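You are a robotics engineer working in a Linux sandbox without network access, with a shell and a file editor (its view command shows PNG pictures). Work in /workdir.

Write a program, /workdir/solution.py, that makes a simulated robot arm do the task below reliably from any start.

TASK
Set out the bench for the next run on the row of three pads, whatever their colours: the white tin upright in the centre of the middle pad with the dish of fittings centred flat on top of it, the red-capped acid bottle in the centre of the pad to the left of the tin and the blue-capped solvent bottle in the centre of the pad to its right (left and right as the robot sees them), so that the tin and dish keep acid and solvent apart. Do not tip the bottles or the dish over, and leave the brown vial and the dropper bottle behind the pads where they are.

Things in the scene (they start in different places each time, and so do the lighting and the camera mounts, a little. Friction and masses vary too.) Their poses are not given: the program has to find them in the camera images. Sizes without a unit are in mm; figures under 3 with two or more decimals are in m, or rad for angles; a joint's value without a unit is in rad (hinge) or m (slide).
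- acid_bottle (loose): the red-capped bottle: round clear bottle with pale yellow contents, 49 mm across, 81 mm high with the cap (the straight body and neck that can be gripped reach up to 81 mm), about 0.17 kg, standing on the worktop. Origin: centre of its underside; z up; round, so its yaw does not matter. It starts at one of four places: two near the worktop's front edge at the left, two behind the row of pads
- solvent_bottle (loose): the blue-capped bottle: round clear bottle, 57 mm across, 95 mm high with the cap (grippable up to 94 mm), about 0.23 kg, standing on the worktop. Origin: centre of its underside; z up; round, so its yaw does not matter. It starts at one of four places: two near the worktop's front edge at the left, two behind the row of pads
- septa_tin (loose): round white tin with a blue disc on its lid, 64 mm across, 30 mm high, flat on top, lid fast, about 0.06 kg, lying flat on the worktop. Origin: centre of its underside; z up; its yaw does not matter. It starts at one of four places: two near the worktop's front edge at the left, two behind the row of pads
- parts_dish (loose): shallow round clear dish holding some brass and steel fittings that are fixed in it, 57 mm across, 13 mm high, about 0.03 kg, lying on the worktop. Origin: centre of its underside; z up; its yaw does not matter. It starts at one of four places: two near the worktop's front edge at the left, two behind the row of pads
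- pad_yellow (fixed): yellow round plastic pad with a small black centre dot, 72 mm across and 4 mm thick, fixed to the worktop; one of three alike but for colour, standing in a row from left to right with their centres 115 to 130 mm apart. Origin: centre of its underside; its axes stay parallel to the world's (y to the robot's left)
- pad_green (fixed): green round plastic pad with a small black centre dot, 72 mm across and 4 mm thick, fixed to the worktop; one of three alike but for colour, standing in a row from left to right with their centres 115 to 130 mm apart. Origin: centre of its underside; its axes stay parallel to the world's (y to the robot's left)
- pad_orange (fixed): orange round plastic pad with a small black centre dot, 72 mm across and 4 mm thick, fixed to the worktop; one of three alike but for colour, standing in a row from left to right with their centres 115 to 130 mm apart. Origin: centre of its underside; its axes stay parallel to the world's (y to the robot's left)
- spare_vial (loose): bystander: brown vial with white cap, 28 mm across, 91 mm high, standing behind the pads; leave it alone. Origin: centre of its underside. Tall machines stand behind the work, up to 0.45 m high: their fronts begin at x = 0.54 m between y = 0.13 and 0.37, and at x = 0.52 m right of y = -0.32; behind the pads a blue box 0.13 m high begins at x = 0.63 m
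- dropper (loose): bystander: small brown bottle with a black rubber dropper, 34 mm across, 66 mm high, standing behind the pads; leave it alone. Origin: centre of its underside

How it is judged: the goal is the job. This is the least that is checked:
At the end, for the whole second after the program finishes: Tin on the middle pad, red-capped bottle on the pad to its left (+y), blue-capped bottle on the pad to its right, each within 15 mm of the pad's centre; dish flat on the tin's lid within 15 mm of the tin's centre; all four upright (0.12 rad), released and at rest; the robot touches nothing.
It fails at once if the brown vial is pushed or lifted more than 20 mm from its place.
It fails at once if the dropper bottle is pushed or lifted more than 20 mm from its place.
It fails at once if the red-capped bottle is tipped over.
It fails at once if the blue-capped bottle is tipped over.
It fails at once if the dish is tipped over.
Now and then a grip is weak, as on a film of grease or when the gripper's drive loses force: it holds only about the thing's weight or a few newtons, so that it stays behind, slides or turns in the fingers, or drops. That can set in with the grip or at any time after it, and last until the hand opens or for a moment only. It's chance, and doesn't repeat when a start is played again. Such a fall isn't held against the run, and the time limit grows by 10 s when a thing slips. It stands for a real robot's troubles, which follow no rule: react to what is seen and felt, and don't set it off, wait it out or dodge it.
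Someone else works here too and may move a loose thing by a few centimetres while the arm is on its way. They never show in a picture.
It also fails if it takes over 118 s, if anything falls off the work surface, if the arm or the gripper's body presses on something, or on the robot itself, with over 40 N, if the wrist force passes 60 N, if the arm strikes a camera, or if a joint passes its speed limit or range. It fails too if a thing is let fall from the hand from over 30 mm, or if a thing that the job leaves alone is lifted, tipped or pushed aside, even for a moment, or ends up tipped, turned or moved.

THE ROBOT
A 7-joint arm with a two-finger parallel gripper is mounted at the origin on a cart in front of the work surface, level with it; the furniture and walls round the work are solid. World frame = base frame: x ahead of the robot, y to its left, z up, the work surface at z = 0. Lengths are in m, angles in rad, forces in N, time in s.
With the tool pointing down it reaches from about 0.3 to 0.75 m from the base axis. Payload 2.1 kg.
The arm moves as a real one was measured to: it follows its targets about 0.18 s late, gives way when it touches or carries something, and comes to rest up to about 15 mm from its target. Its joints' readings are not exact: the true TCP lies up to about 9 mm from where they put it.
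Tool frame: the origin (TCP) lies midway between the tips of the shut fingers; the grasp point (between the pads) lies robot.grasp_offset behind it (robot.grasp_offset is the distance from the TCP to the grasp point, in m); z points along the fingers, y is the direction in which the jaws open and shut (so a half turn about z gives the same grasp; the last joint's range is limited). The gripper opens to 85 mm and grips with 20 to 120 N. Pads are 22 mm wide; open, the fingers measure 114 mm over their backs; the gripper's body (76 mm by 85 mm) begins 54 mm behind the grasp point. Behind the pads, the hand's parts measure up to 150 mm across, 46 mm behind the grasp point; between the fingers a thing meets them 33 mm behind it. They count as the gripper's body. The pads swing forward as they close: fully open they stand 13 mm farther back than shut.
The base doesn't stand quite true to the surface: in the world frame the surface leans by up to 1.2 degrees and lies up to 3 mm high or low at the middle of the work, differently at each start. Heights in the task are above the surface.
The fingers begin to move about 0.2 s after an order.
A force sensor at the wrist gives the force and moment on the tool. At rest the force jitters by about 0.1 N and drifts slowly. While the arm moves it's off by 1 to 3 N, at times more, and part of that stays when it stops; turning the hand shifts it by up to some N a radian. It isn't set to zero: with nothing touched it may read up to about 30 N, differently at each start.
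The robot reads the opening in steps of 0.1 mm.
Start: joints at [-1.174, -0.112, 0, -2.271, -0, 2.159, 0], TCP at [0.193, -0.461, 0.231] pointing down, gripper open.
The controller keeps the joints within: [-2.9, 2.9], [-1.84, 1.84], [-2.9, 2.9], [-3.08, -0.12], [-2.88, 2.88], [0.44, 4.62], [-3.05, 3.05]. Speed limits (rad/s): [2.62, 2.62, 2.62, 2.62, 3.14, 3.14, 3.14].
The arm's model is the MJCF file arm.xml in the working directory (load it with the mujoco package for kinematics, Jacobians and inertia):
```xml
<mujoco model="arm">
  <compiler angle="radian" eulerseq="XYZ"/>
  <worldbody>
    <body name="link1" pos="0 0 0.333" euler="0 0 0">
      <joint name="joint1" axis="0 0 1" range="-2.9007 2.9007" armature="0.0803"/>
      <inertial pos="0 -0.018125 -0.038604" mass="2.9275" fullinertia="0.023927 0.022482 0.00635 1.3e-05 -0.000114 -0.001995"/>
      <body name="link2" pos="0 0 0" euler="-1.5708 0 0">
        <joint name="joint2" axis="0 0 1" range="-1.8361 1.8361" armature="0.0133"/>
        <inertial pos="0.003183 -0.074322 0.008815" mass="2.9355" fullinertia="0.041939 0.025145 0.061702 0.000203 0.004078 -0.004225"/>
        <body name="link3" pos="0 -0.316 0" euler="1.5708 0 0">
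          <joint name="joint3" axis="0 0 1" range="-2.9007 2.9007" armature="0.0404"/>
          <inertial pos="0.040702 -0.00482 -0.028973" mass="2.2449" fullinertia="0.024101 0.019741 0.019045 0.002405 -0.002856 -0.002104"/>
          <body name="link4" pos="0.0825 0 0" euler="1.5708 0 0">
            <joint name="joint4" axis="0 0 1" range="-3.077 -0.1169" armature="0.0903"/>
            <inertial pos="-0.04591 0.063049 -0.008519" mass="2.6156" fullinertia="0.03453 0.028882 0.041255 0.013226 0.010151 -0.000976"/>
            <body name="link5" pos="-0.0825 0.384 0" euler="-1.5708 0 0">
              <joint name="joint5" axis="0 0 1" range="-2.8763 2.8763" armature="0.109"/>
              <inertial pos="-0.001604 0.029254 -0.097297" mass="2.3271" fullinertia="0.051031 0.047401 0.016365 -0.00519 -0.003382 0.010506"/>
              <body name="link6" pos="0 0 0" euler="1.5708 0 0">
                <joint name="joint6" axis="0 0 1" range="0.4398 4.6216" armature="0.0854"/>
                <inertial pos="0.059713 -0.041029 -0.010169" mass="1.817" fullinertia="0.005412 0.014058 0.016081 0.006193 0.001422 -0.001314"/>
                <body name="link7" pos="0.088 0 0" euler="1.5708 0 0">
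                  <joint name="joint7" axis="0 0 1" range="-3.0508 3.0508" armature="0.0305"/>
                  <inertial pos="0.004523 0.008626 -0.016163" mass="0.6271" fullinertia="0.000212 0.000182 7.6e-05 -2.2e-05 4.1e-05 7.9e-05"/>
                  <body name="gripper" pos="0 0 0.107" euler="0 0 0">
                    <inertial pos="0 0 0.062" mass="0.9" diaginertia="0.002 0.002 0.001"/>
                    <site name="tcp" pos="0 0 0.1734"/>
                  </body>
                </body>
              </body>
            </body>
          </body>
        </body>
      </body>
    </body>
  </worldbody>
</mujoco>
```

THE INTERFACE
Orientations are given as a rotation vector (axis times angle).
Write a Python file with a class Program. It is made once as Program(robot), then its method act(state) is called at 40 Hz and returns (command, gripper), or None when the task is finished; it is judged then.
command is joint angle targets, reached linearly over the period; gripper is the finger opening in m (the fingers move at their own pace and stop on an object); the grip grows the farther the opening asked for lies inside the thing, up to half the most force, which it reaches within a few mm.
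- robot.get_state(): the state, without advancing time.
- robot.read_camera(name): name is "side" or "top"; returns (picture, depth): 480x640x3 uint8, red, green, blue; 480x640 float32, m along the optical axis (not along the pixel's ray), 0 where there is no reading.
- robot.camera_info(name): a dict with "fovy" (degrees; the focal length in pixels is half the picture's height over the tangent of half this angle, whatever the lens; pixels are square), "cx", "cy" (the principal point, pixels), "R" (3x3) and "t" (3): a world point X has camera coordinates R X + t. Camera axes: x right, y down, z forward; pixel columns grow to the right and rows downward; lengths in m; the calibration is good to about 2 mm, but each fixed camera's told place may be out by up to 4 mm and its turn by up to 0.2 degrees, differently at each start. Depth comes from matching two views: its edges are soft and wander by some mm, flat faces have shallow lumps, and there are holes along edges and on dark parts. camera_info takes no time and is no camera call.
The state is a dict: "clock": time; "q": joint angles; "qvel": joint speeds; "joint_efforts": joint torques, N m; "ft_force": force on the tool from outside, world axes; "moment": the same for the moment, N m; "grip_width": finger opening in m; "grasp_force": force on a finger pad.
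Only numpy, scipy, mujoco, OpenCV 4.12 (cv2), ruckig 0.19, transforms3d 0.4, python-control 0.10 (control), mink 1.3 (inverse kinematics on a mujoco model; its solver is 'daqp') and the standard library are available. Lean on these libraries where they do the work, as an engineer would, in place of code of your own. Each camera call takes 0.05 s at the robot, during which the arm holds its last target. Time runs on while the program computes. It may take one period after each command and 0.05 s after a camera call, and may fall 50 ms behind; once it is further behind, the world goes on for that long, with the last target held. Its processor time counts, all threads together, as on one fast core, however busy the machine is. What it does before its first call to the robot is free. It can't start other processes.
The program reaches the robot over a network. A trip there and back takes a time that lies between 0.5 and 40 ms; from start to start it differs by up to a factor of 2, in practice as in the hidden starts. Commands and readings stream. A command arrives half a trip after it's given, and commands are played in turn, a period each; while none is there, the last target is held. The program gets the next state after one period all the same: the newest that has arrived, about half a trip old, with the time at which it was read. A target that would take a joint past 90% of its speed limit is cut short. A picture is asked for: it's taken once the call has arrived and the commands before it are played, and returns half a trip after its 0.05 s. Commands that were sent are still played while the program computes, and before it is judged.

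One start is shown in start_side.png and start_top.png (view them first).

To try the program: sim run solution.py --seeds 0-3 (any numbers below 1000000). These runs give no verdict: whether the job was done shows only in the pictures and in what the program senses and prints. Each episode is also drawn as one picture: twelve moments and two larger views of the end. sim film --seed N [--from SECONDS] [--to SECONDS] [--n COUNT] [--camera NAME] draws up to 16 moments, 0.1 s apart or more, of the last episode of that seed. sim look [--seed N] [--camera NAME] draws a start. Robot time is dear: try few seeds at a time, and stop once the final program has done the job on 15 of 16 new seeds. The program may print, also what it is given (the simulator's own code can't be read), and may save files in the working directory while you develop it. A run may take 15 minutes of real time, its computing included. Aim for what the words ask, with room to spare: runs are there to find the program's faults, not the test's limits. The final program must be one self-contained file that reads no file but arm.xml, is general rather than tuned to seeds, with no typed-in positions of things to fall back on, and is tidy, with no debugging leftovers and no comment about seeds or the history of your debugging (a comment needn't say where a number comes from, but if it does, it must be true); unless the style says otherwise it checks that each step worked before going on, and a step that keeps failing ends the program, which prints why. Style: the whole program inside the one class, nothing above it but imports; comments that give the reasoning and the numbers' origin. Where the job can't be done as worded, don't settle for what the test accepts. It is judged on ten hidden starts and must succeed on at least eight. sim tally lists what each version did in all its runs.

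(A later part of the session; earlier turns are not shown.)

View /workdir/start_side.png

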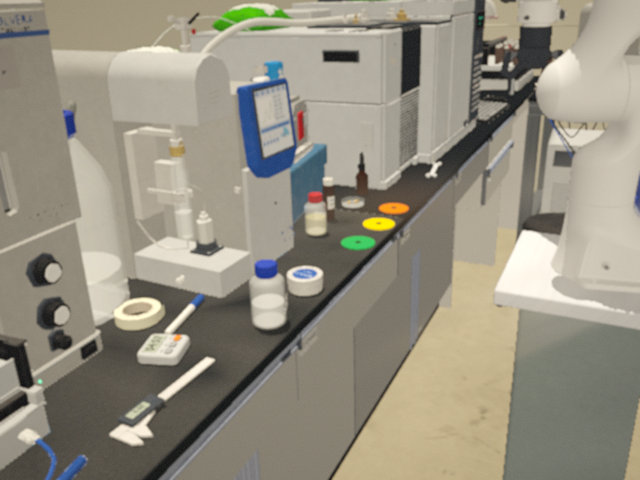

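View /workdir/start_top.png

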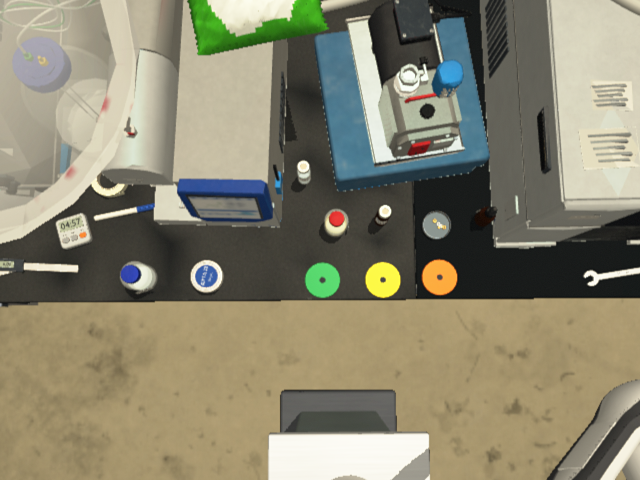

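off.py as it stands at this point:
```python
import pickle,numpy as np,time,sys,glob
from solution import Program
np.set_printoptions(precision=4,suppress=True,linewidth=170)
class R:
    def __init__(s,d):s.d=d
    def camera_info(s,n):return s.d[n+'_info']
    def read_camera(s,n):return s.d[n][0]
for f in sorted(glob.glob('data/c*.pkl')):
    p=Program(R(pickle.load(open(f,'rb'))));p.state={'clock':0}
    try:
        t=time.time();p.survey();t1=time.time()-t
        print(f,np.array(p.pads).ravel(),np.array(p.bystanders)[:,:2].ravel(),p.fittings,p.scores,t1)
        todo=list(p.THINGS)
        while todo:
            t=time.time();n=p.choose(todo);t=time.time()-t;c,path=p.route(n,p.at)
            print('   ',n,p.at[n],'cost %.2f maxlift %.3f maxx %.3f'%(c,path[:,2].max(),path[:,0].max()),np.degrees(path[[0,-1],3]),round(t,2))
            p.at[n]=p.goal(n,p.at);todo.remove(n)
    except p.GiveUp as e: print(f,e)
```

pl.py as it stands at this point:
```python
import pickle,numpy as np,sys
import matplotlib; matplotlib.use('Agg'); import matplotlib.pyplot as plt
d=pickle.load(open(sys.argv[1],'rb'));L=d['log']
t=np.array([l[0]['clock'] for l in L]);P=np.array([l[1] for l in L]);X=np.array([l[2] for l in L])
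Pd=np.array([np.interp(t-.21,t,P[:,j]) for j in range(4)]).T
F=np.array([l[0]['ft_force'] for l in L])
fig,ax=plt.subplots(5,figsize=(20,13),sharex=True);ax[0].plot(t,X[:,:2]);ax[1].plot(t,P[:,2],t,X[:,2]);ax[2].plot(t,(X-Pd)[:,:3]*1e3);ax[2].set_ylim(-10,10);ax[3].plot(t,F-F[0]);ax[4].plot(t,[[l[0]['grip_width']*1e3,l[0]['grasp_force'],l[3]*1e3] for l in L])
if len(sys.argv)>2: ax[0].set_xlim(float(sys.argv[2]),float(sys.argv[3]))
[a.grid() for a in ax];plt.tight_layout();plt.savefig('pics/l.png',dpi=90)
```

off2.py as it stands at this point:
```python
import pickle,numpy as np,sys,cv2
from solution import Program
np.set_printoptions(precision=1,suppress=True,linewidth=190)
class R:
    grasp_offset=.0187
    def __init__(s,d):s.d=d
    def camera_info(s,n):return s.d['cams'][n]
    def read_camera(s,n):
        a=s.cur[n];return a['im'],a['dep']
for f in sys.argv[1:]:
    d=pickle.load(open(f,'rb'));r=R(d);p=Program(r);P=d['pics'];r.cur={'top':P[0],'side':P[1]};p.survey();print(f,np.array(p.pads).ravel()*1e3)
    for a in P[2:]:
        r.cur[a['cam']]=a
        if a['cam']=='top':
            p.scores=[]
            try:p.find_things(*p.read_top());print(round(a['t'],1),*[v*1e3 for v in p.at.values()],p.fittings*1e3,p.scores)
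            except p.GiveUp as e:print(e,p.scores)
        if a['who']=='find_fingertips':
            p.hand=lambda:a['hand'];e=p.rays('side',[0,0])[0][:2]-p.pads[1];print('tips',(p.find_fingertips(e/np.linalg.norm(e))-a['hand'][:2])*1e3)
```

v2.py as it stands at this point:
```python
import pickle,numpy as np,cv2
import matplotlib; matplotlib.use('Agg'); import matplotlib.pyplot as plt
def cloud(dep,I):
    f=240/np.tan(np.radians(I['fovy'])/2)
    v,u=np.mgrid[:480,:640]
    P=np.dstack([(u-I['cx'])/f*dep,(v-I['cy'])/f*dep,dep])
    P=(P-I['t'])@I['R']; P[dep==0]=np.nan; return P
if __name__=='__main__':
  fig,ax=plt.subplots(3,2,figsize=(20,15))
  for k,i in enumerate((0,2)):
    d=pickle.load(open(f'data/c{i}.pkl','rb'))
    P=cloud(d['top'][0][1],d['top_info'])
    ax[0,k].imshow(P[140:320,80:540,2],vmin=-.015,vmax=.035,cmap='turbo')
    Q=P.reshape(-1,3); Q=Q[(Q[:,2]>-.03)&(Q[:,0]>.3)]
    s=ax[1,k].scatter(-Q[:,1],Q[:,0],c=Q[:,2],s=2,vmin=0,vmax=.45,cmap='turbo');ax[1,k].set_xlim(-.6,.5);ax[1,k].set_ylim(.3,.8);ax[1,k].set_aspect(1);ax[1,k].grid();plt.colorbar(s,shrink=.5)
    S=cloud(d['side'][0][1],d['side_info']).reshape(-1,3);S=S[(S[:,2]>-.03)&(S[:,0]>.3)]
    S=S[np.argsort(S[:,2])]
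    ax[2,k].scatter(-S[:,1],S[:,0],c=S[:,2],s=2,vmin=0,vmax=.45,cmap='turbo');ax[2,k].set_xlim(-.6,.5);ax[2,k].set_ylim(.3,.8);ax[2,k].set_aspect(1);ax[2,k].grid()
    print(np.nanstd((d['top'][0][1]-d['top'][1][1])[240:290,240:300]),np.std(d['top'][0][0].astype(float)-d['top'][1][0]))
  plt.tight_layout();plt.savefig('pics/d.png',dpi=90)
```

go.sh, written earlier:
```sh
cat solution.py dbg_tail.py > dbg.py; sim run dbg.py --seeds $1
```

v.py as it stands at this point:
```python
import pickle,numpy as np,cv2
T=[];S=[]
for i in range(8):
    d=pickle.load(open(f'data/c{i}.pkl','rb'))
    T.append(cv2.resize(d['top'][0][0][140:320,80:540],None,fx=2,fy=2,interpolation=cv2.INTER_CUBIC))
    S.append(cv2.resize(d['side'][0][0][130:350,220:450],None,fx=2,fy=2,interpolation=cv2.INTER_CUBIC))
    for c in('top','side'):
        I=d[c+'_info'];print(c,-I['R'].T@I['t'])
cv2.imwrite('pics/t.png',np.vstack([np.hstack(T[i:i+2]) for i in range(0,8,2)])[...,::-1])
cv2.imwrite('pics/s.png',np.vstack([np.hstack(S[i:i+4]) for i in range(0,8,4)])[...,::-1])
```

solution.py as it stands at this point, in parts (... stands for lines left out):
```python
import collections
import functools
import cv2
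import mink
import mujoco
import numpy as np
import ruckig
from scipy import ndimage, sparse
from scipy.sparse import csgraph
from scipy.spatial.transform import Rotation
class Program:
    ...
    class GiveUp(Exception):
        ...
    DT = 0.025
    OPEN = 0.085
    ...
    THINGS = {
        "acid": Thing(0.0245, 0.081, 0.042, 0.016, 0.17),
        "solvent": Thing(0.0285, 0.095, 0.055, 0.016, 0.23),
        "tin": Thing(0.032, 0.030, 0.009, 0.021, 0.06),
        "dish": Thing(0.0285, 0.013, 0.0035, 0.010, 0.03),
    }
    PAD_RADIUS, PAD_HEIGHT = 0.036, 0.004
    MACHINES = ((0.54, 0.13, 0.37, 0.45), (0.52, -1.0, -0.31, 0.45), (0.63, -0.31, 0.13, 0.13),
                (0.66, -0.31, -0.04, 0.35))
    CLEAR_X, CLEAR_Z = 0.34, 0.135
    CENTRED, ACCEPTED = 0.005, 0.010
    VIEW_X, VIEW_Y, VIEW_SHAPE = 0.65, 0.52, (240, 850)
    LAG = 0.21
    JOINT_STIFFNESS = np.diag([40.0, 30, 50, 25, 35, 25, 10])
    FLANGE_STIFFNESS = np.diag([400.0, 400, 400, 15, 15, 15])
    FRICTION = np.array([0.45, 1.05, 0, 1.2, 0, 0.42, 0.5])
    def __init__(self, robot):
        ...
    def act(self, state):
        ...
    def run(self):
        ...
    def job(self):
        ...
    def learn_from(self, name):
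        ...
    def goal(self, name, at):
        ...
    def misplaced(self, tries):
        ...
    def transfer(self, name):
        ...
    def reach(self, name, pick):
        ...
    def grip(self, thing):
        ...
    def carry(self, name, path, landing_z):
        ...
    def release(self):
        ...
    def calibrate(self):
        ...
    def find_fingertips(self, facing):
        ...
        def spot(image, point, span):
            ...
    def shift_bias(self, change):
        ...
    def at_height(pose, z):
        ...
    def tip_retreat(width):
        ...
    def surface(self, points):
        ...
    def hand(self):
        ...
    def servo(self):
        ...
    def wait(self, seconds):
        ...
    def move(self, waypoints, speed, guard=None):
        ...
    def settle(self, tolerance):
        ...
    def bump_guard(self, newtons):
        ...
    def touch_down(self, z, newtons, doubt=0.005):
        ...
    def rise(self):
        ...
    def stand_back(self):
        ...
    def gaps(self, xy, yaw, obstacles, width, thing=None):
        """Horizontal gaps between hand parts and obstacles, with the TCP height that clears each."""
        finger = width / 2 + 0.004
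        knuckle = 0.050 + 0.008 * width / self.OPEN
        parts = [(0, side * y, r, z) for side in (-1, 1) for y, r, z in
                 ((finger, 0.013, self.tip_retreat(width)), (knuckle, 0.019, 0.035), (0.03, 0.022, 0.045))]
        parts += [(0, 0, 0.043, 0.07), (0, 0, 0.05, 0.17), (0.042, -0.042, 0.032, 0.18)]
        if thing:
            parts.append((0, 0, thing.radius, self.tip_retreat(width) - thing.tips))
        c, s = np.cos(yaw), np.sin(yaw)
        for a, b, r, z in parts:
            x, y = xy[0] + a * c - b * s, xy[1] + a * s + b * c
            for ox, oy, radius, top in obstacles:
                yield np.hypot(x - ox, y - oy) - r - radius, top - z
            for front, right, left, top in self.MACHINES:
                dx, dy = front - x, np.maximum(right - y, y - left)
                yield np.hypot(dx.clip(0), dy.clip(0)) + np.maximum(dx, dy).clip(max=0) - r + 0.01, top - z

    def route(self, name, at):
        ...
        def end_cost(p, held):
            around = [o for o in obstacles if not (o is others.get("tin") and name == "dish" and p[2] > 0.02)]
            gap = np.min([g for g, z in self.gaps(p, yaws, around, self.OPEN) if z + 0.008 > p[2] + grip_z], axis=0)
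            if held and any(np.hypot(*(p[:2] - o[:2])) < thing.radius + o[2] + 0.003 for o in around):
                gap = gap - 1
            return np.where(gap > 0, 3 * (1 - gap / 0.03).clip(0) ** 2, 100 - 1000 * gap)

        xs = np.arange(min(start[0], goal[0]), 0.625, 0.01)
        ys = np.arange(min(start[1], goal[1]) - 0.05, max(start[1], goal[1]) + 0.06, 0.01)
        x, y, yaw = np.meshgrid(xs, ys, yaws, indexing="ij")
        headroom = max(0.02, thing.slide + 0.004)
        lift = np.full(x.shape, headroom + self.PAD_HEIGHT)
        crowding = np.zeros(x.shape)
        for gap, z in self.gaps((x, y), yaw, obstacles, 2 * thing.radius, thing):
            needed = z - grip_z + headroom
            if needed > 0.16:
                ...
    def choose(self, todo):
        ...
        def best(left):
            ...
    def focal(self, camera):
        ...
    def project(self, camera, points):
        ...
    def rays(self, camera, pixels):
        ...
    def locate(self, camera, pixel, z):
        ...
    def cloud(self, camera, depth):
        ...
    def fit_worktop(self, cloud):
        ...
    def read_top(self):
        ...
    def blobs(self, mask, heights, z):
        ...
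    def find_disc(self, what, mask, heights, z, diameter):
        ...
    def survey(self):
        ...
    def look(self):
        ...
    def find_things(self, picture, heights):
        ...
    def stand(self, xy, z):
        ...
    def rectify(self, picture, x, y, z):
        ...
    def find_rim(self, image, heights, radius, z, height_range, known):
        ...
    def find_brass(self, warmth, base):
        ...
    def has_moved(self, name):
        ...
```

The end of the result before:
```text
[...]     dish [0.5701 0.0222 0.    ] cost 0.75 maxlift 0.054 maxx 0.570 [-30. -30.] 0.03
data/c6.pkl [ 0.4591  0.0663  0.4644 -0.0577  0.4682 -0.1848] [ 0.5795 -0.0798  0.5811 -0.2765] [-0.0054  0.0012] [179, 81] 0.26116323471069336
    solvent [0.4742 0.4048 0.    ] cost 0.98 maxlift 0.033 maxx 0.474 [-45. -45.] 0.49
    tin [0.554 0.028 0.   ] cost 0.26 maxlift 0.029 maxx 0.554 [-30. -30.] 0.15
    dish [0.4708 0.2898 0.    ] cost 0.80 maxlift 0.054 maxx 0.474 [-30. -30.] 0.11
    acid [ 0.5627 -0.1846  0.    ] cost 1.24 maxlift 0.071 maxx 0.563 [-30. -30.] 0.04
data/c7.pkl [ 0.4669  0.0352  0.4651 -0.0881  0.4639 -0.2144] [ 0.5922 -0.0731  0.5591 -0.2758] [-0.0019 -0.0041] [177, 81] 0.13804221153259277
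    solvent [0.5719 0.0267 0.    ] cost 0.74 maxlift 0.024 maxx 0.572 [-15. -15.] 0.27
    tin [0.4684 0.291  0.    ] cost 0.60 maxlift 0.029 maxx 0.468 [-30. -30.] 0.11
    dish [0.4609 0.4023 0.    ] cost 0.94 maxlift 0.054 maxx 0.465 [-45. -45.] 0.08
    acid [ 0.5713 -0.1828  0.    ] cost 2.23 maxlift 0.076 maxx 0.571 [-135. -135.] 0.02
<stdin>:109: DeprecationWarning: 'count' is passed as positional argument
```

```bash
cd /workdir; python3 - <<'E'
s=open('solution.py').read()
s=s.replace("""                dx, dy = front - x, np.maximum(right - y, y - left)
                yield np.hypot(dx.clip(0), dy.clip(0)) + np.maximum(dx, dy).clip(max=0) - r + 0.01, top - z""","""                if top > z + 0.02:
                    dx, dy = front - x, np.maximum(right - y, y - left)
                    yield np.hypot(dx.clip(0), dy.clip(0)) + np.maximum(dx, dy).clip(max=0) - r + 0.01, np.inf""")
s=s.replace("if needed > 0.16:","if np.isinf(needed):")
open('solution.py','w').write(s)
E
python3 off.py | grep -v data; rm runs/*; sh go.sh 0-3
```

```text
    solvent [0.465  0.4093 0.    ] cost 1.13 maxlift 0.050 maxx 0.465 [-45. -45.] 0.44
    tin [0.4702 0.2952 0.    ] cost 0.51 maxlift 0.029 maxx 0.470 [-30. -30.] 0.15
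    dish [0.5552 0.025  0.    ] cost 0.89 maxlift 0.054 maxx 0.555 [-135. -135.] 0.07
    acid [ 0.562  -0.1636  0.    ] cost 1.43 maxlift 0.067 maxx 0.562 [30. 15.] 0.04
    tin [ 0.5577 -0.1763  0.    ] cost 0.50 maxlift 0.029 maxx 0.558 [-135. -135.] 0.4
    dish [0.5671 0.0197 0.    ] cost 0.83 maxlift 0.054 maxx 0.567 [-15. -15.] 0.24
    solvent [0.4665 0.3946 0.    ] cost 2.13 maxlift 0.101 maxx 0.546 [-45. -45.] 0.14
    acid [0.4691 0.2869 0.    ] cost 0.37 maxlift 0.024 maxx 0.470 [-30. -30.] 0.03
    solvent [0.5624 0.0213 0.    ] cost 0.45 maxlift 0.024 maxx 0.562 [-30. -30.] 0.45
    tin [0.4658 0.2895 0.    ] cost 0.58 maxlift 0.029 maxx 0.466 [-30. -30.] 0.2
    dish [0.4733 0.4142 0.    ] cost 0.95 maxlift 0.054 maxx 0.473 [-45. -45.] 0.13
    acid [ 0.5718 -0.1831  0.    ] cost 1.48 maxlift 0.067 maxx 0.572 [-30.   0.] 0.04
    tin [0.4756 0.3993 0.    ] cost 1.72 maxlift 0.106 maxx 0.476 [-45. -45.] 0.33
    acid [0.4765 0.2805 0.    ] cost 0.56 maxlift 0.024 maxx 0.476 [-30. -30.] 0.16
    dish [0.563  0.0235 0.    ] cost 0.53 maxlift 0.054 maxx 0.563 [-30. -30.] 0.05
    solvent [ 0.57   -0.1774  0.    ] cost 0.87 maxlift 0.024 maxx 0.570 [-30. -30.] 0.02
    tin [0.4739 0.41   0.    ] cost 1.74 maxlift 0.106 maxx 0.474 [-45. -30.] 0.24
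    dish [0.5635 0.0163 0.    ] cost 0.52 maxlift 0.054 maxx 0.563 [-15. -15.] 0.13
    acid [0.4699 0.2831 0.    ] cost 0.36 maxlift 0.024 maxx 0.473 [-30. -30.] 0.05
    solvent [ 0.5685 -0.1882  0.    ] cost 1.33 maxlift 0.035 maxx 0.568 [-30. -30.] 0.01
    solvent [0.4758 0.4111 0.    ] cost 1.81 maxlift 0.101 maxx 0.476 [-45. -45.] 0.45
    acid [0.4629 0.2976 0.    ] cost 0.41 maxlift 0.024 maxx 0.463 [-30. -30.] 0.13
    tin [ 0.5607 -0.1803  0.    ] cost 0.69 maxlift 0.029 maxx 0.561 [-135. -135.] 0.04
    dish [0.5701 0.0222 0.    ] cost 0.77 maxlift 0.054 maxx 0.570 [-30. -30.] 0.03
    solvent [0.4742 0.4048 0.    ] cost 0.98 maxlift 0.033 maxx 0.474 [-45. -45.] 0.49
    tin [0.554 0.028 0.   ] cost 0.26 maxlift 0.029 maxx 0.554 [-30. -30.] 0.14
    dish [0.4708 0.2898 0.    ] cost 0.80 maxlift 0.054 maxx 0.474 [-30. -30.] 0.07
    acid [ 0.5627 -0.1846  0.    ] cost 1.24 maxlift 0.071 maxx 0.563 [-30. -30.] 0.02
    solvent [0.5719 0.0267 0.    ] cost 0.74 maxlift 0.024 maxx 0.572 [-15. -15.] 0.39
    tin [0.4684 0.291  0.    ] cost 0.60 maxlift 0.029 maxx 0.468 [-30. -30.] 0.19
    dish [0.4609 0.4023 0.    ] cost 0.94 maxlift 0.054 maxx 0.465 [-45. -45.] 0.12
    acid [ 0.5713 -0.1828  0.    ] cost 2.20 maxlift 0.067 maxx 0.571 [30. 30.] 0.03
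seed 0: ran (65.18 s, 0.36 s of it while the program computed)
  peaks (forces smoothed over 0.04 s; joint_speed as a share of its limit): {'wrist_N': 7.42, 'joint_speed': 0.42}
  printed:
       fingers [-6.4 15.3] pad [-8.  13.9] along 0.7
       bias [ 1.5  1.4 -4.3]
       match tin 0.81 0.81 [0 0]
       grip 61.4 66 [1.6 1.3 1.7 0.4]
       land True [ 0.6  0.2  1.4 -1.1]
    24.7 s, tin: placed [1.5 0.5] 1.4 -45.0
       match acid 0.97 0.97 [0 0]
       grip 45.8 61 [0.1 0.  0.5 1.1]
       land True [-0.2  0.8  0.4 -0.1]
    38.8 s, acid: placed [ 1.2 -0.2] 0.4 -30.0
       match dish 0.96 0.96 [0 0]
       grip 54.0 63 [ 2.2  0.4  0.9 -0.1]
       land True [ 0.2 -0.4  0.6 -0. ]
    51.4 s, dish: placed [2.4 1.3] 2.3 -30.0
       match solvent 0.99 0.99 [0 0]
       grip 53.6 63 [0.1 0.4 0.2 2.7]
       land True [-0.1 -0.3  2.9 -0.6]
    63.7 s, solvent: placed [-1.   0.3] -0.2 -30.0
    Done.
    runs/bb18a.pkl bias [ 3.1  3.6 -4.3]
seed 1: ran (92.68 s, 0.57 s of it while the program computed)
  peaks (forces smoothed over 0.04 s; joint_speed as a share of its limit): {'wrist_N': 7.93, 'joint_speed': 0.55}
  printed:
       fingers [-1.3 -6.5] pad [  2.9 -10.1] along 4.8
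       bias [-4.2  3.6 -2.9]
       match solvent 0.99 0.99 [0 0]
       grip 53.5 63 [ 0.4 -0.1  0.3 -0.2]
       land True [0.5 0.7 1.2 0.3]
    24.1 s, solvent: placed [5.4 3.5] 6.3 -45.0
       match solvent 1.0 1.0 [0 0]
       grip 53.3 63 [ 0.1 -0.2 -0.2  0.2]
       land True [ 0.8  0.2 -0.1 -0.7]
    35.2 s, solvent: placed [-0.4 -0.7] -0.7 -60.0
       match tin 0.79 0.78 [0 1]
       grip 61.3 65 [2.  1.2 1.4 1. ]
       land True [ 0.5 -0.2  1.8 -1.4]
    50.0 s, tin: placed [ 2.  -0.6] 0.4 -30.0
       match dish 0.95 0.95 [0 0]
       grip 53.7 63 [ 2.3 -0.3  1.  -3.6]
       land True [-0.1  0.5  1.3 -1.7]
    63.1 s, dish: placed [-2.9  4.9] -5.6 -135.0
       match acid 1.0 1.0 [0 0]
       grip 45.5 61 [0.5 0.1 0.7 3. ]
       land True [-0.2 -0.   0.4  0.9]
    79.4 s, acid: placed [-3.7 -1.6] -0.6 15.0
       match dish 0.99 0.99 [0 0]
       grip 54.1 63 [0.9 0.6 0.3 0.4]
       land True [ 0.3  0.2  4.2 -3. ]
    91.2 s, dish: placed [-2.3  0.3] -2.3 -90.0
    Done.
    runs/a7995.pkl bias [-5.6  9.1 -2.9]
seed 2: ran (70.68 s, 0.61 s of it while the program computed)
  peaks (forces smoothed over 0.04 s; joint_speed as a share of its limit): {'wrist_N': 9.4, 'joint_speed': 0.41}; upsets: ['acid_bottle was moved 19 mm at 2.6 s']
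  printed:
       fingers [-2.6 21.2] pad [-4.4 20.2] along 0.3
       bias [ 1.8  1.  -0.9]
       match solvent 0.99 0.99 [0 0]
       grip 53.3 63 [-0.3 -0.6  0.  -2.5]
       land True [ 0.6 -1.3  2.  -2.8]
    21.7 s, solvent: placed [4.5 0.5] 2.7 -30.0
       match tin 0.83 0.83 [1 0]
       grip 63.0 11 [1.7 1.  1.2 0.1]
    30.0 s, tin: poor grip (63 mm, 11 N)
       match tin 0.83 0.83 [1 0]
       grip 63.0 11 [1.8 1.1 1.1 0.1]
    38.2 s, tin: poor grip (63 mm, 11 N)
       match tin 0.84 0.83 [1 0]
       grip 61.4 66 [1.9 1.2 1.3 0.4]
       land True [ 0.7  0.3  2.  -0.4]
    53.5 s, tin: placed [2.7 0.4] 1.7 -30.0
       match dish 0.99 0.99 [0 0]
       grip 53.6 63 [1.8 1.5 1.3 3.2]
       land True [ 0.6  0.5  1.8 -0.3]
    69.2 s, dish: placed [-0.1 -1.7] -1.2 -45.0
    Stopped: there is no room for the hand to move the acid
    runs/c64a9.pkl bias [ 2.7  3.1 -0.9]
seed 3: ran (81.1 s, 0.48 s of it while the program computed)
  peaks (forces smoothed over 0.04 s; joint_speed as a share of its limit): {'wrist_N': 8.57, 'joint_speed': 0.56}; upsets: ['acid_bottle was moved 25 mm at 35.7 s']
  printed:
       fingers [-0.5 -4.5] pad [ 1.2 -1. ] along -2.6
       bias [-1.7 -3.5  1. ]
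       match tin 0.63 0.52 [0 1]
       grip 61.3 66 [ 2.6 -1.3  1.7 -0.6]
       land True [ 0.6  0.3  1.3 -0.3]
    22.1 s, tin: placed [-4.6  2.5] -5.1 -135.0
       match tin 0.6 0.6 [0 0]
       grip 61.6 66 [ 2.1 -1.1  0.9  5.2]
       land True [0.8 0.3 0.9 0.8]
    34.0 s, tin: placed [1.  0.4] 1.0 -90.0
       match dish 0.95 0.95 [0 0]
       grip 53.9 63 [2.2 0.  1.  0.4]
       land True [ 0.7 -0.4  0.3  1.2]
    47.6 s, dish: placed [3.6 1.3] 2.1 -15.0
       match acid 0.96 0.96 [0 0]
       grip 45.9 61 [ 0.   0.4  0.4 -3.8]
       land True [-0.2  1.1 -0.3  0.5]
    62.4 s, acid: placed [-0.7  3.9] -2.6 -120.0
       match solvent 0.97 0.97 [0 0]
       grip 53.5 63 [1.4 1.2 1.  1.2]
       land True [ 0.2  0.2 -0.5  0.9]
    79.6 s, solvent: placed [4.4 0.3] 2.5 -30.0
    Done.
    runs/b49d3.pkl bias [-3.9  2.9  1. ]
seed 0 drawn, picture: /workdir/pics/film_16_0.png
seed 1 drawn, picture: /workdir/pics/film_16_1.png
seed 2 drawn, picture: /workdir/pics/film_16_2.png
seed 3 drawn, picture: /workdir/pics/film_16_3.png
4 run
```

```bash
cd /workdir; python3 pl.py runs/c64a9.pkl 20 52; python3 off2.py runs/c64a9.pkl
```

View /workdir/pics/l.png

View /workdir/pics/film_16_2.png

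```text
runs/c64a9.pkl [ 456.7   47.   462.   -76.6  457.4 -205.9]
   fingers [-2.6 21.2] pad [-4.4 20.2] along 0.3
tips [1.8 1. ]
8.2 [ 588.1 -192.2    0. ] [562.4  21.3   0. ] [465.8 289.5   0. ] [473.3 414.3   0. ] [-5.3  2.3] [180, 94]
21.7 [ 588.1 -192.2    0. ] [ 461.9 -205.3    4. ] [465.8 289.5   0. ] [473.4 414.2   0. ] [-5.3  2.3] [181, 93]
31.2 [ 588.1 -192.2    0. ] [ 461.9 -205.3    4. ] [466.4 289.5   0. ] [473.3 414.3   0. ] [-5.3  2.2] [182, 96]
39.4 [ 588.1 -192.2    0. ] [ 461.9 -205.3    4. ] [467.3 289.5   0. ] [473.4 414.2   0. ] [-5.3  2.2] [179, 95]
53.5 [ 588.1 -192.2    0. ] [ 461.9 -205.3    4. ] [464.7 -76.2   4. ] [473.4 414.2   0. ] [-5.2  2.2] [151, 95]
69.2 [ 588.1 -192.2    0. ] [ 461.9 -205.3    4. ] [464.8 -75.8   4. ] [464.7 -77.5  34. ] [-5.2  2.2] [138, 1]
```

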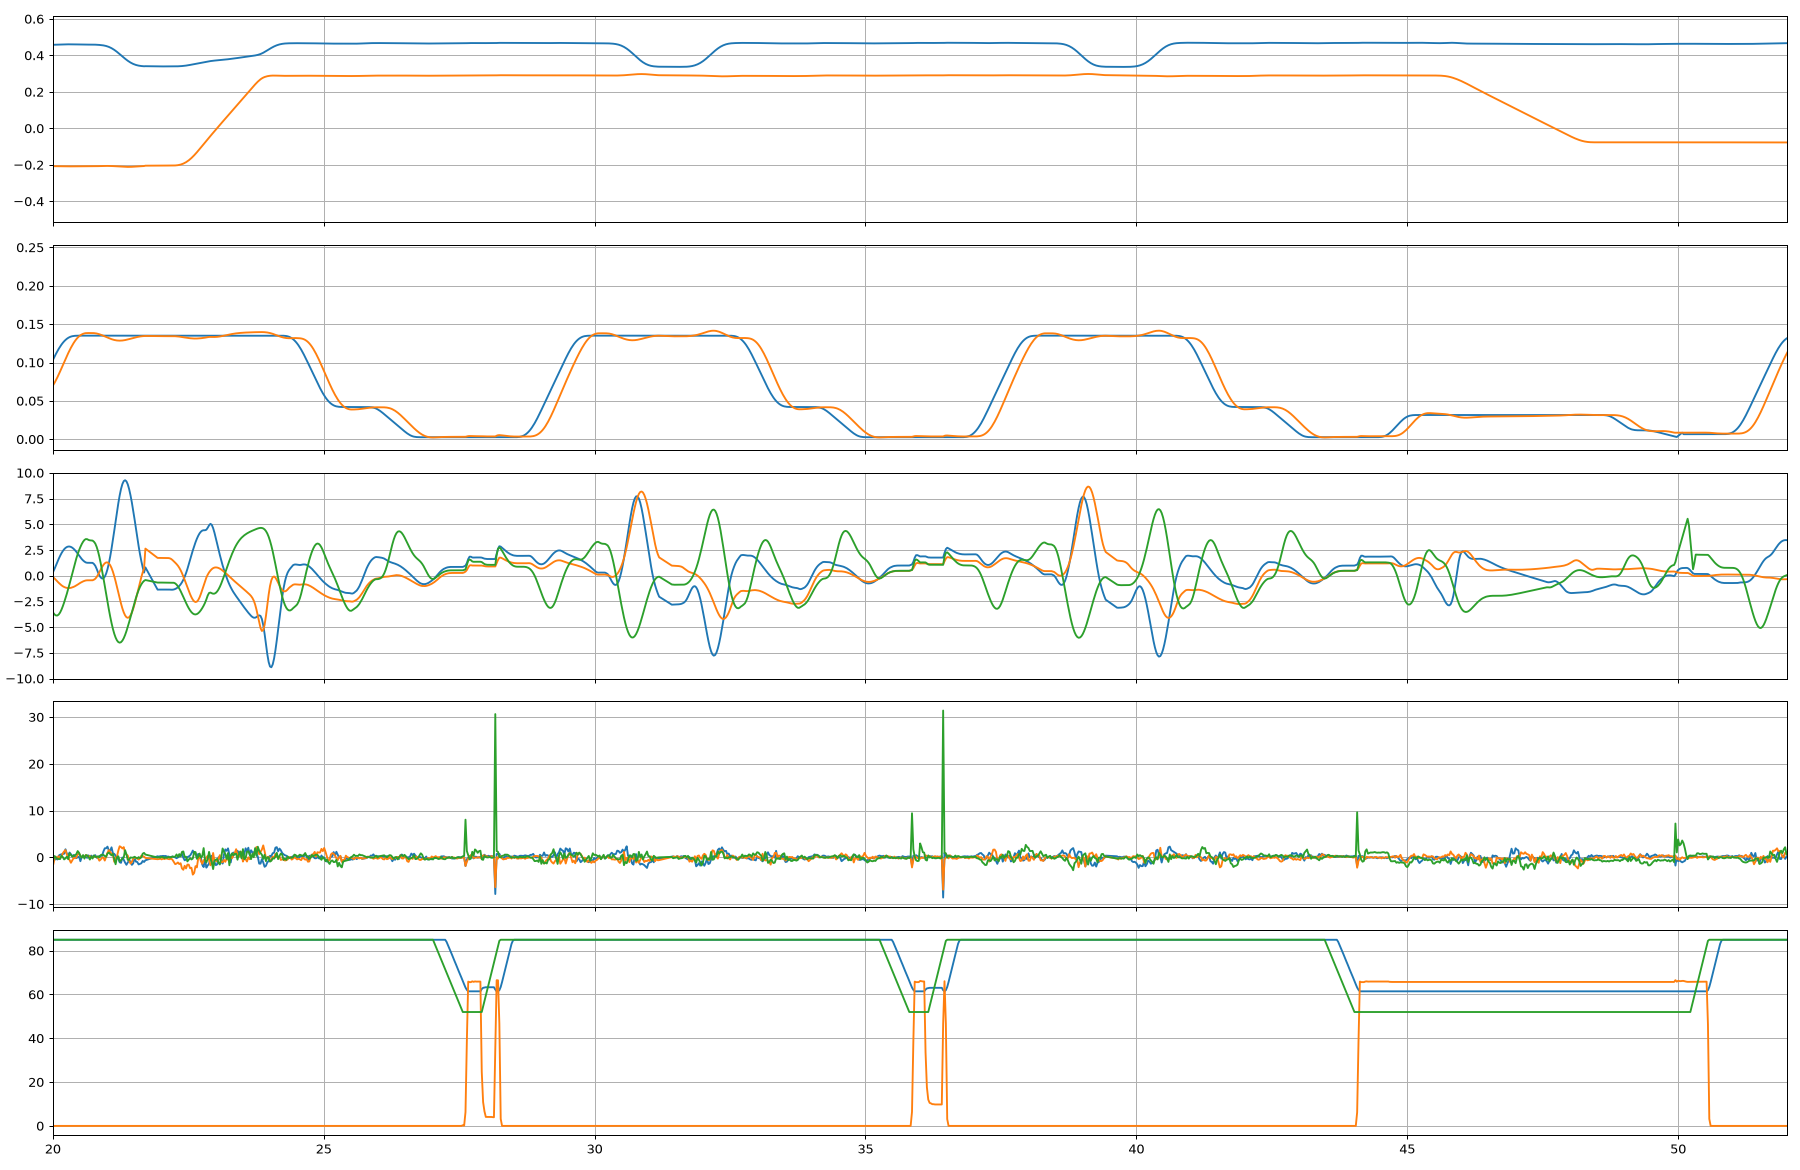

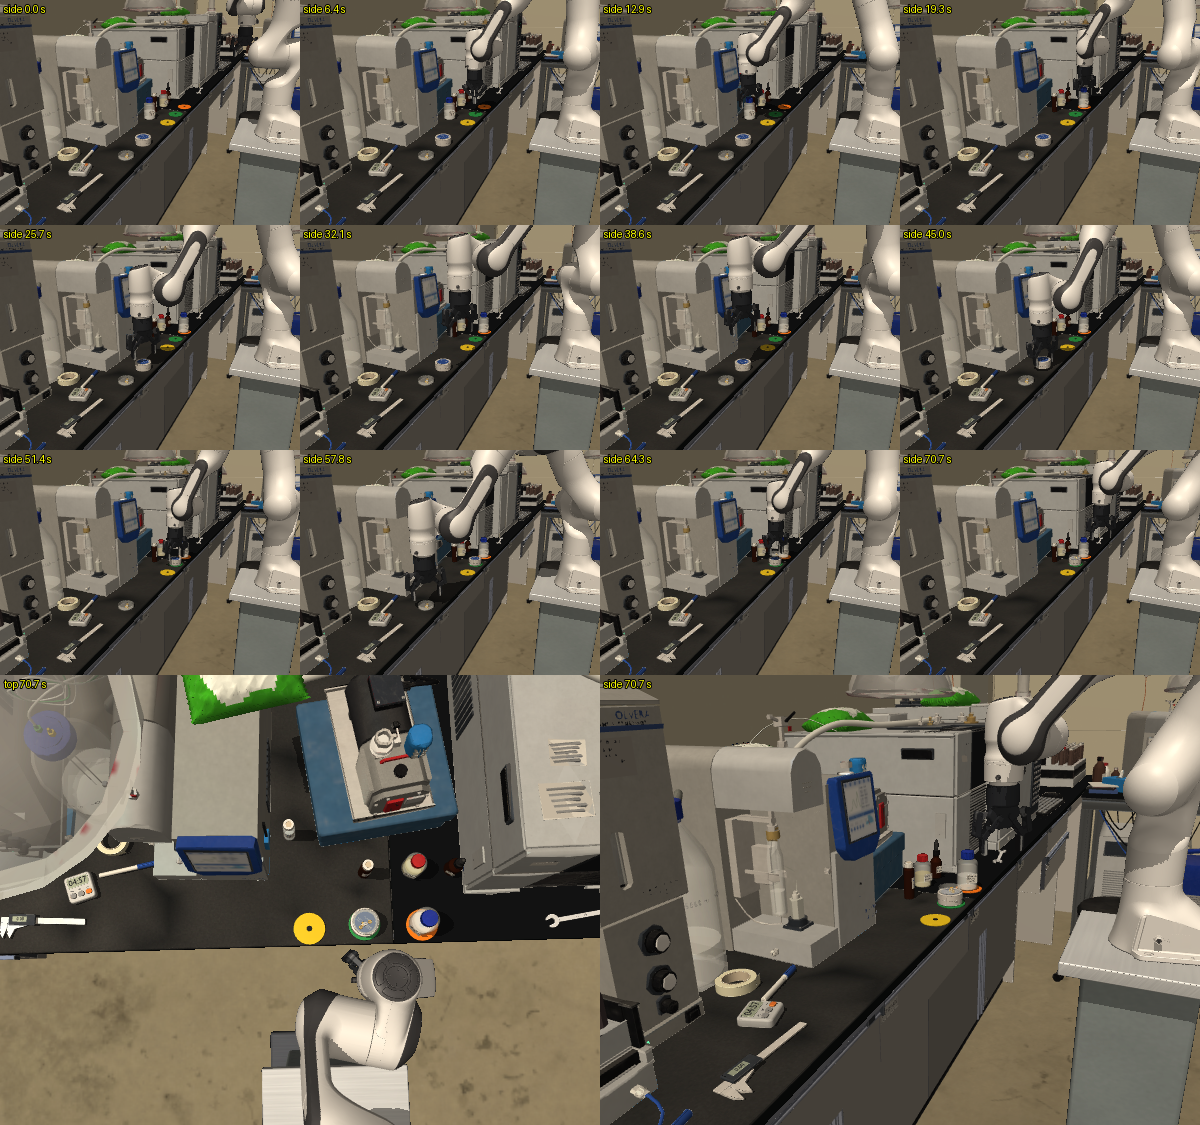

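```bash
cd /workdir; cat > v6.py <<'E'
import pickle,numpy as np,cv2,glob
from v2 import cloud
import matplotlib; matplotlib.use('Agg'); import matplotlib.pyplot as plt
np.set_printoptions(precision=3,suppress=True,linewidth=220)
ys=np.arange(-.36,.48,.04);print('   y          ',ys+.02)
for cam in('top','side'):
  for lo,hi in((.03,.12),(.15,.25),(.25,.45)):
    R=[]
    for i in range(8):
        d=pickle.load(open(f'data/c{i}.pkl','rb'));Q=cloud(d[cam][0][1],d[cam+'_info']).reshape(-1,3)
        Q=Q[(Q[:,2]>lo)&(Q[:,2]<hi)&(Q[:,0]>.51)&(Q[:,0]<.9)]
        if lo<.1:Q=Q[~((Q[:,0]<.625)&(Q[:,1]>-.29)&(Q[:,1]<.1))]
        R.append([np.sort(Q[(Q[:,1]>y)&(Q[:,1]<y+.04),0])[8] if ((Q[:,1]>y)&(Q[:,1]<y+.04)).sum()>8 else np.nan for y in ys])
    print('%4s %.2f-%.2f'%(cam,lo,hi),np.nanmedian(R,0))
E
python3 v6.py 2>/dev/null
cat > off3.py <<'E'
import pickle,numpy as np,sys,cv2
from solution import Program
class R:
    grasp_offset=.0187
    def __init__(s,d):s.d=d
    def camera_info(s,n):return s.d['cams'][n]
def score(self,before,picture,name,p):
        thing=self.THINGS[name]
        angles = np.linspace(0, 2 * np.pi, 16, endpoint=False)
        outline = self.project("side", [p + [thing.radius * np.cos(a), thing.radius * np.sin(a), z] for a in angles for z in (0, thing.height)])
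        u, v, w, h = cv2.boundingRect(outline.astype(np.float32));reach=24
        match = cv2.matchTemplate(picture[v - reach:v + h + reach, u - reach:u + w + reach],before[v:v + h, u:u + w], cv2.TM_CCOEFF_NORMED)
        _, l, _, where = cv2.minMaxLoc(match)
        return '%s %.2f %.2f %s'%(name[:4],l,match[reach-1:reach+2,reach-1:reach+2].max(),np.subtract(where,reach))
for f in sys.argv[1:]:
    d=pickle.load(open(f,'rb'));p=Program(R(d));p.slope=d['slope'];print(f);S=[a for a in d['pics'] if a['cam']=='side']
    print('  first',[score(p,S[0]['im'],S[2]['im'],n,q) for n,q in S[1]['at'].items()])
    for b,a in zip(S,S[1:]):
        if a['who'] in('has_moved','moved_things'): print('  %.0f'%a['t'],np.round(a['hand'][:2],2),[score(p,b['im'],a['im'],n,q) for n,q in a['at'].items()])
E
python3 off3.py runs/*
```

```text
   y           [-0.34 -0.3  -0.26 -0.22 -0.18 -0.14 -0.1  -0.06 -0.02  0.02  0.06  0.1   0.14  0.18  0.22  0.26  0.3   0.34  0.38  0.42  0.46]
 top 0.03-0.12 [0.522 0.525 0.671 0.666 0.66  0.655 0.649 0.643 0.638 0.636 0.662 0.659 0.562 0.561 0.563 0.566 0.566 0.573 0.575 0.645 0.644]
 top 0.15-0.25 [0.523 0.523   nan 0.707 0.681 0.667 0.665 0.679 0.876   nan   nan 0.617 0.547 0.547 0.548 0.548 0.58  0.603 0.621 0.623 0.608]
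 top 0.25-0.45 [0.524 0.525   nan   nan 0.686 0.675 0.672 0.698   nan 0.856 0.823 0.815 0.548 0.548 0.55  0.551 0.583 0.586 0.59  0.562 0.55 ]
side 0.03-0.12 [0.522 0.525 0.634 0.662 0.655 0.648 0.643 0.636 0.631 0.628   nan 0.584 0.563 0.557 0.56  0.559 0.561 0.559 0.569 0.74  0.707]
side 0.15-0.25 [0.522 0.525 0.72  0.701 0.683 0.67  0.659 0.652 0.629 0.613 0.591 0.57  0.548 0.543 0.543 0.545 0.567 0.658 0.752 0.746 0.71 ]
side 0.25-0.45 [0.522 0.524 0.743 0.788 0.709 0.684 0.672 0.658 0.71  0.706 0.608 0.574 0.55  0.545 0.545 0.546 0.568 0.584 0.586 0.801 0.729]
runs/a7995.pkl
  first ['acid 1.00 1.00 [0 0]', 'solv 1.00 1.00 [0 0]', 'tin 1.00 1.00 [0 0]', 'dish 1.00 1.00 [0 0]']
  12 [0.47 0.41] ['acid 1.00 1.00 [0 0]', 'solv 0.99 0.99 [0 0]', 'tin 1.00 1.00 [0 0]', 'dish 1.00 1.00 [0 0]']
  26 [ 0.47 -0.14] ['acid 1.00 1.00 [0 0]', 'solv 1.00 1.00 [0 0]', 'tin 1.00 1.00 [0 0]', 'dish 1.00 1.00 [0 0]']
  39 [0.47 0.29] ['acid 1.00 1.00 [0 0]', 'solv 1.00 1.00 [0 0]', 'tin 0.79 0.79 [0 1]', 'dish 0.56 0.40 [-8  1]']
  54 [0.55 0.02] ['acid 1.00 1.00 [0 0]', 'solv 1.00 1.00 [0 0]', 'tin 1.00 1.00 [0 0]', 'dish 0.95 0.95 [0 0]']
  67 [ 0.56 -0.16] ['acid 1.00 1.00 [0 0]', 'solv 0.99 0.99 [0 0]', 'tin 0.93 0.93 [0 0]', 'dish 0.93 0.93 [0 0]']
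  83 [ 0.46 -0.01] ['acid 1.00 1.00 [0 0]', 'solv 0.73 0.73 [-1  1]', 'tin 0.99 0.99 [0 0]', 'dish 0.99 0.99 [0 0]']
runs/b49d3.pkl
  first ['acid 1.00 1.00 [0 0]', 'solv 1.00 1.00 [0 0]', 'tin 1.00 1.00 [0 0]', 'dish 1.00 1.00 [0 0]']
  12 [ 0.56 -0.18] ['acid 1.00 1.00 [0 0]', 'solv 1.00 1.00 [0 0]', 'tin 0.63 0.63 [0 1]', 'dish 1.00 1.00 [0 0]']
  25 [ 0.46 -0.04] ['acid 1.00 1.00 [0 0]', 'solv 1.00 1.00 [0 0]', 'tin 0.60 0.60 [0 0]', 'dish 1.00 1.00 [0 0]']
  38 [0.57 0.02] ['acid 0.96 0.53 [1 6]', 'solv 0.99 0.99 [0 0]', 'tin 0.88 0.88 [0 0]', 'dish 0.95 0.95 [0 0]']
  51 [0.46 0.31] ['acid 0.96 0.96 [0 0]', 'solv 1.00 1.00 [0 0]', 'tin 1.00 1.00 [0 0]', 'dish 1.00 1.00 [0 0]']
  66 [0.47 0.39] ['acid 1.00 1.00 [0 0]', 'solv 0.97 0.97 [0 0]', 'tin 1.00 1.00 [0 0]', 'dish 1.00 1.00 [0 0]']
runs/bb18a.pkl
  first ['acid 1.00 1.00 [0 0]', 'solv 1.00 1.00 [0 0]', 'tin 1.00 1.00 [0 0]', 'dish 1.00 1.00 [0 0]']
  12 [0.48 0.4 ] ['acid 0.59 0.57 [-1  2]', 'solv 1.00 1.00 [0 0]', 'tin 0.81 0.81 [0 0]', 'dish 0.93 0.91 [ 2 -1]']
  28 [0.48 0.28] ['acid 0.97 0.97 [0 0]', 'solv 1.00 1.00 [0 0]', 'tin 1.00 1.00 [0 0]', 'dish 0.92 0.92 [0 0]']
  42 [0.56 0.02] ['acid 0.95 0.95 [0 0]', 'solv 0.66 0.66 [0 0]', 'tin 0.90 0.90 [0 0]', 'dish 0.96 0.96 [0 0]']
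  54 [ 0.57 -0.18] ['acid 1.00 1.00 [0 0]', 'solv 0.99 0.99 [0 0]', 'tin 0.99 0.99 [0 0]', 'dish 1.00 1.00 [0 0]']
runs/c64a9.pkl
  first ['acid 0.73 0.49 [-5 -1]', 'solv 1.00 1.00 [0 0]', 'tin 1.00 1.00 [0 0]', 'dish 1.00 1.00 [0 0]']
  11 [0.56 0.02] ['acid 0.90 0.90 [0 0]', 'solv 0.99 0.99 [0 0]', 'tin 1.00 1.00 [0 0]', 'dish 1.00 1.00 [0 0]']
  26 [0.47 0.29] ['acid 0.93 0.93 [0 0]', 'solv 1.00 1.00 [0 0]', 'tin 0.83 0.83 [1 0]', 'dish 1.00 1.00 [0 0]']
  34 [0.47 0.29] ['acid 0.44 0.10 [13 -8]', 'solv 0.53 0.36 [15  2]', 'tin 0.83 0.83 [1 0]', 'dish 1.00 1.00 [0 0]']
  42 [0.47 0.29] ['acid 0.44 0.11 [13 -8]', 'solv 0.53 0.37 [15  2]', 'tin 0.84 0.84 [1 0]', 'dish 1.00 1.00 [0 0]']
  57 [0.47 0.41] ['acid 0.63 0.63 [ 1 -1]', 'solv 1.00 1.00 [0 0]', 'tin 1.00 1.00 [0 0]', 'dish 0.99 0.99 [0 0]']
```

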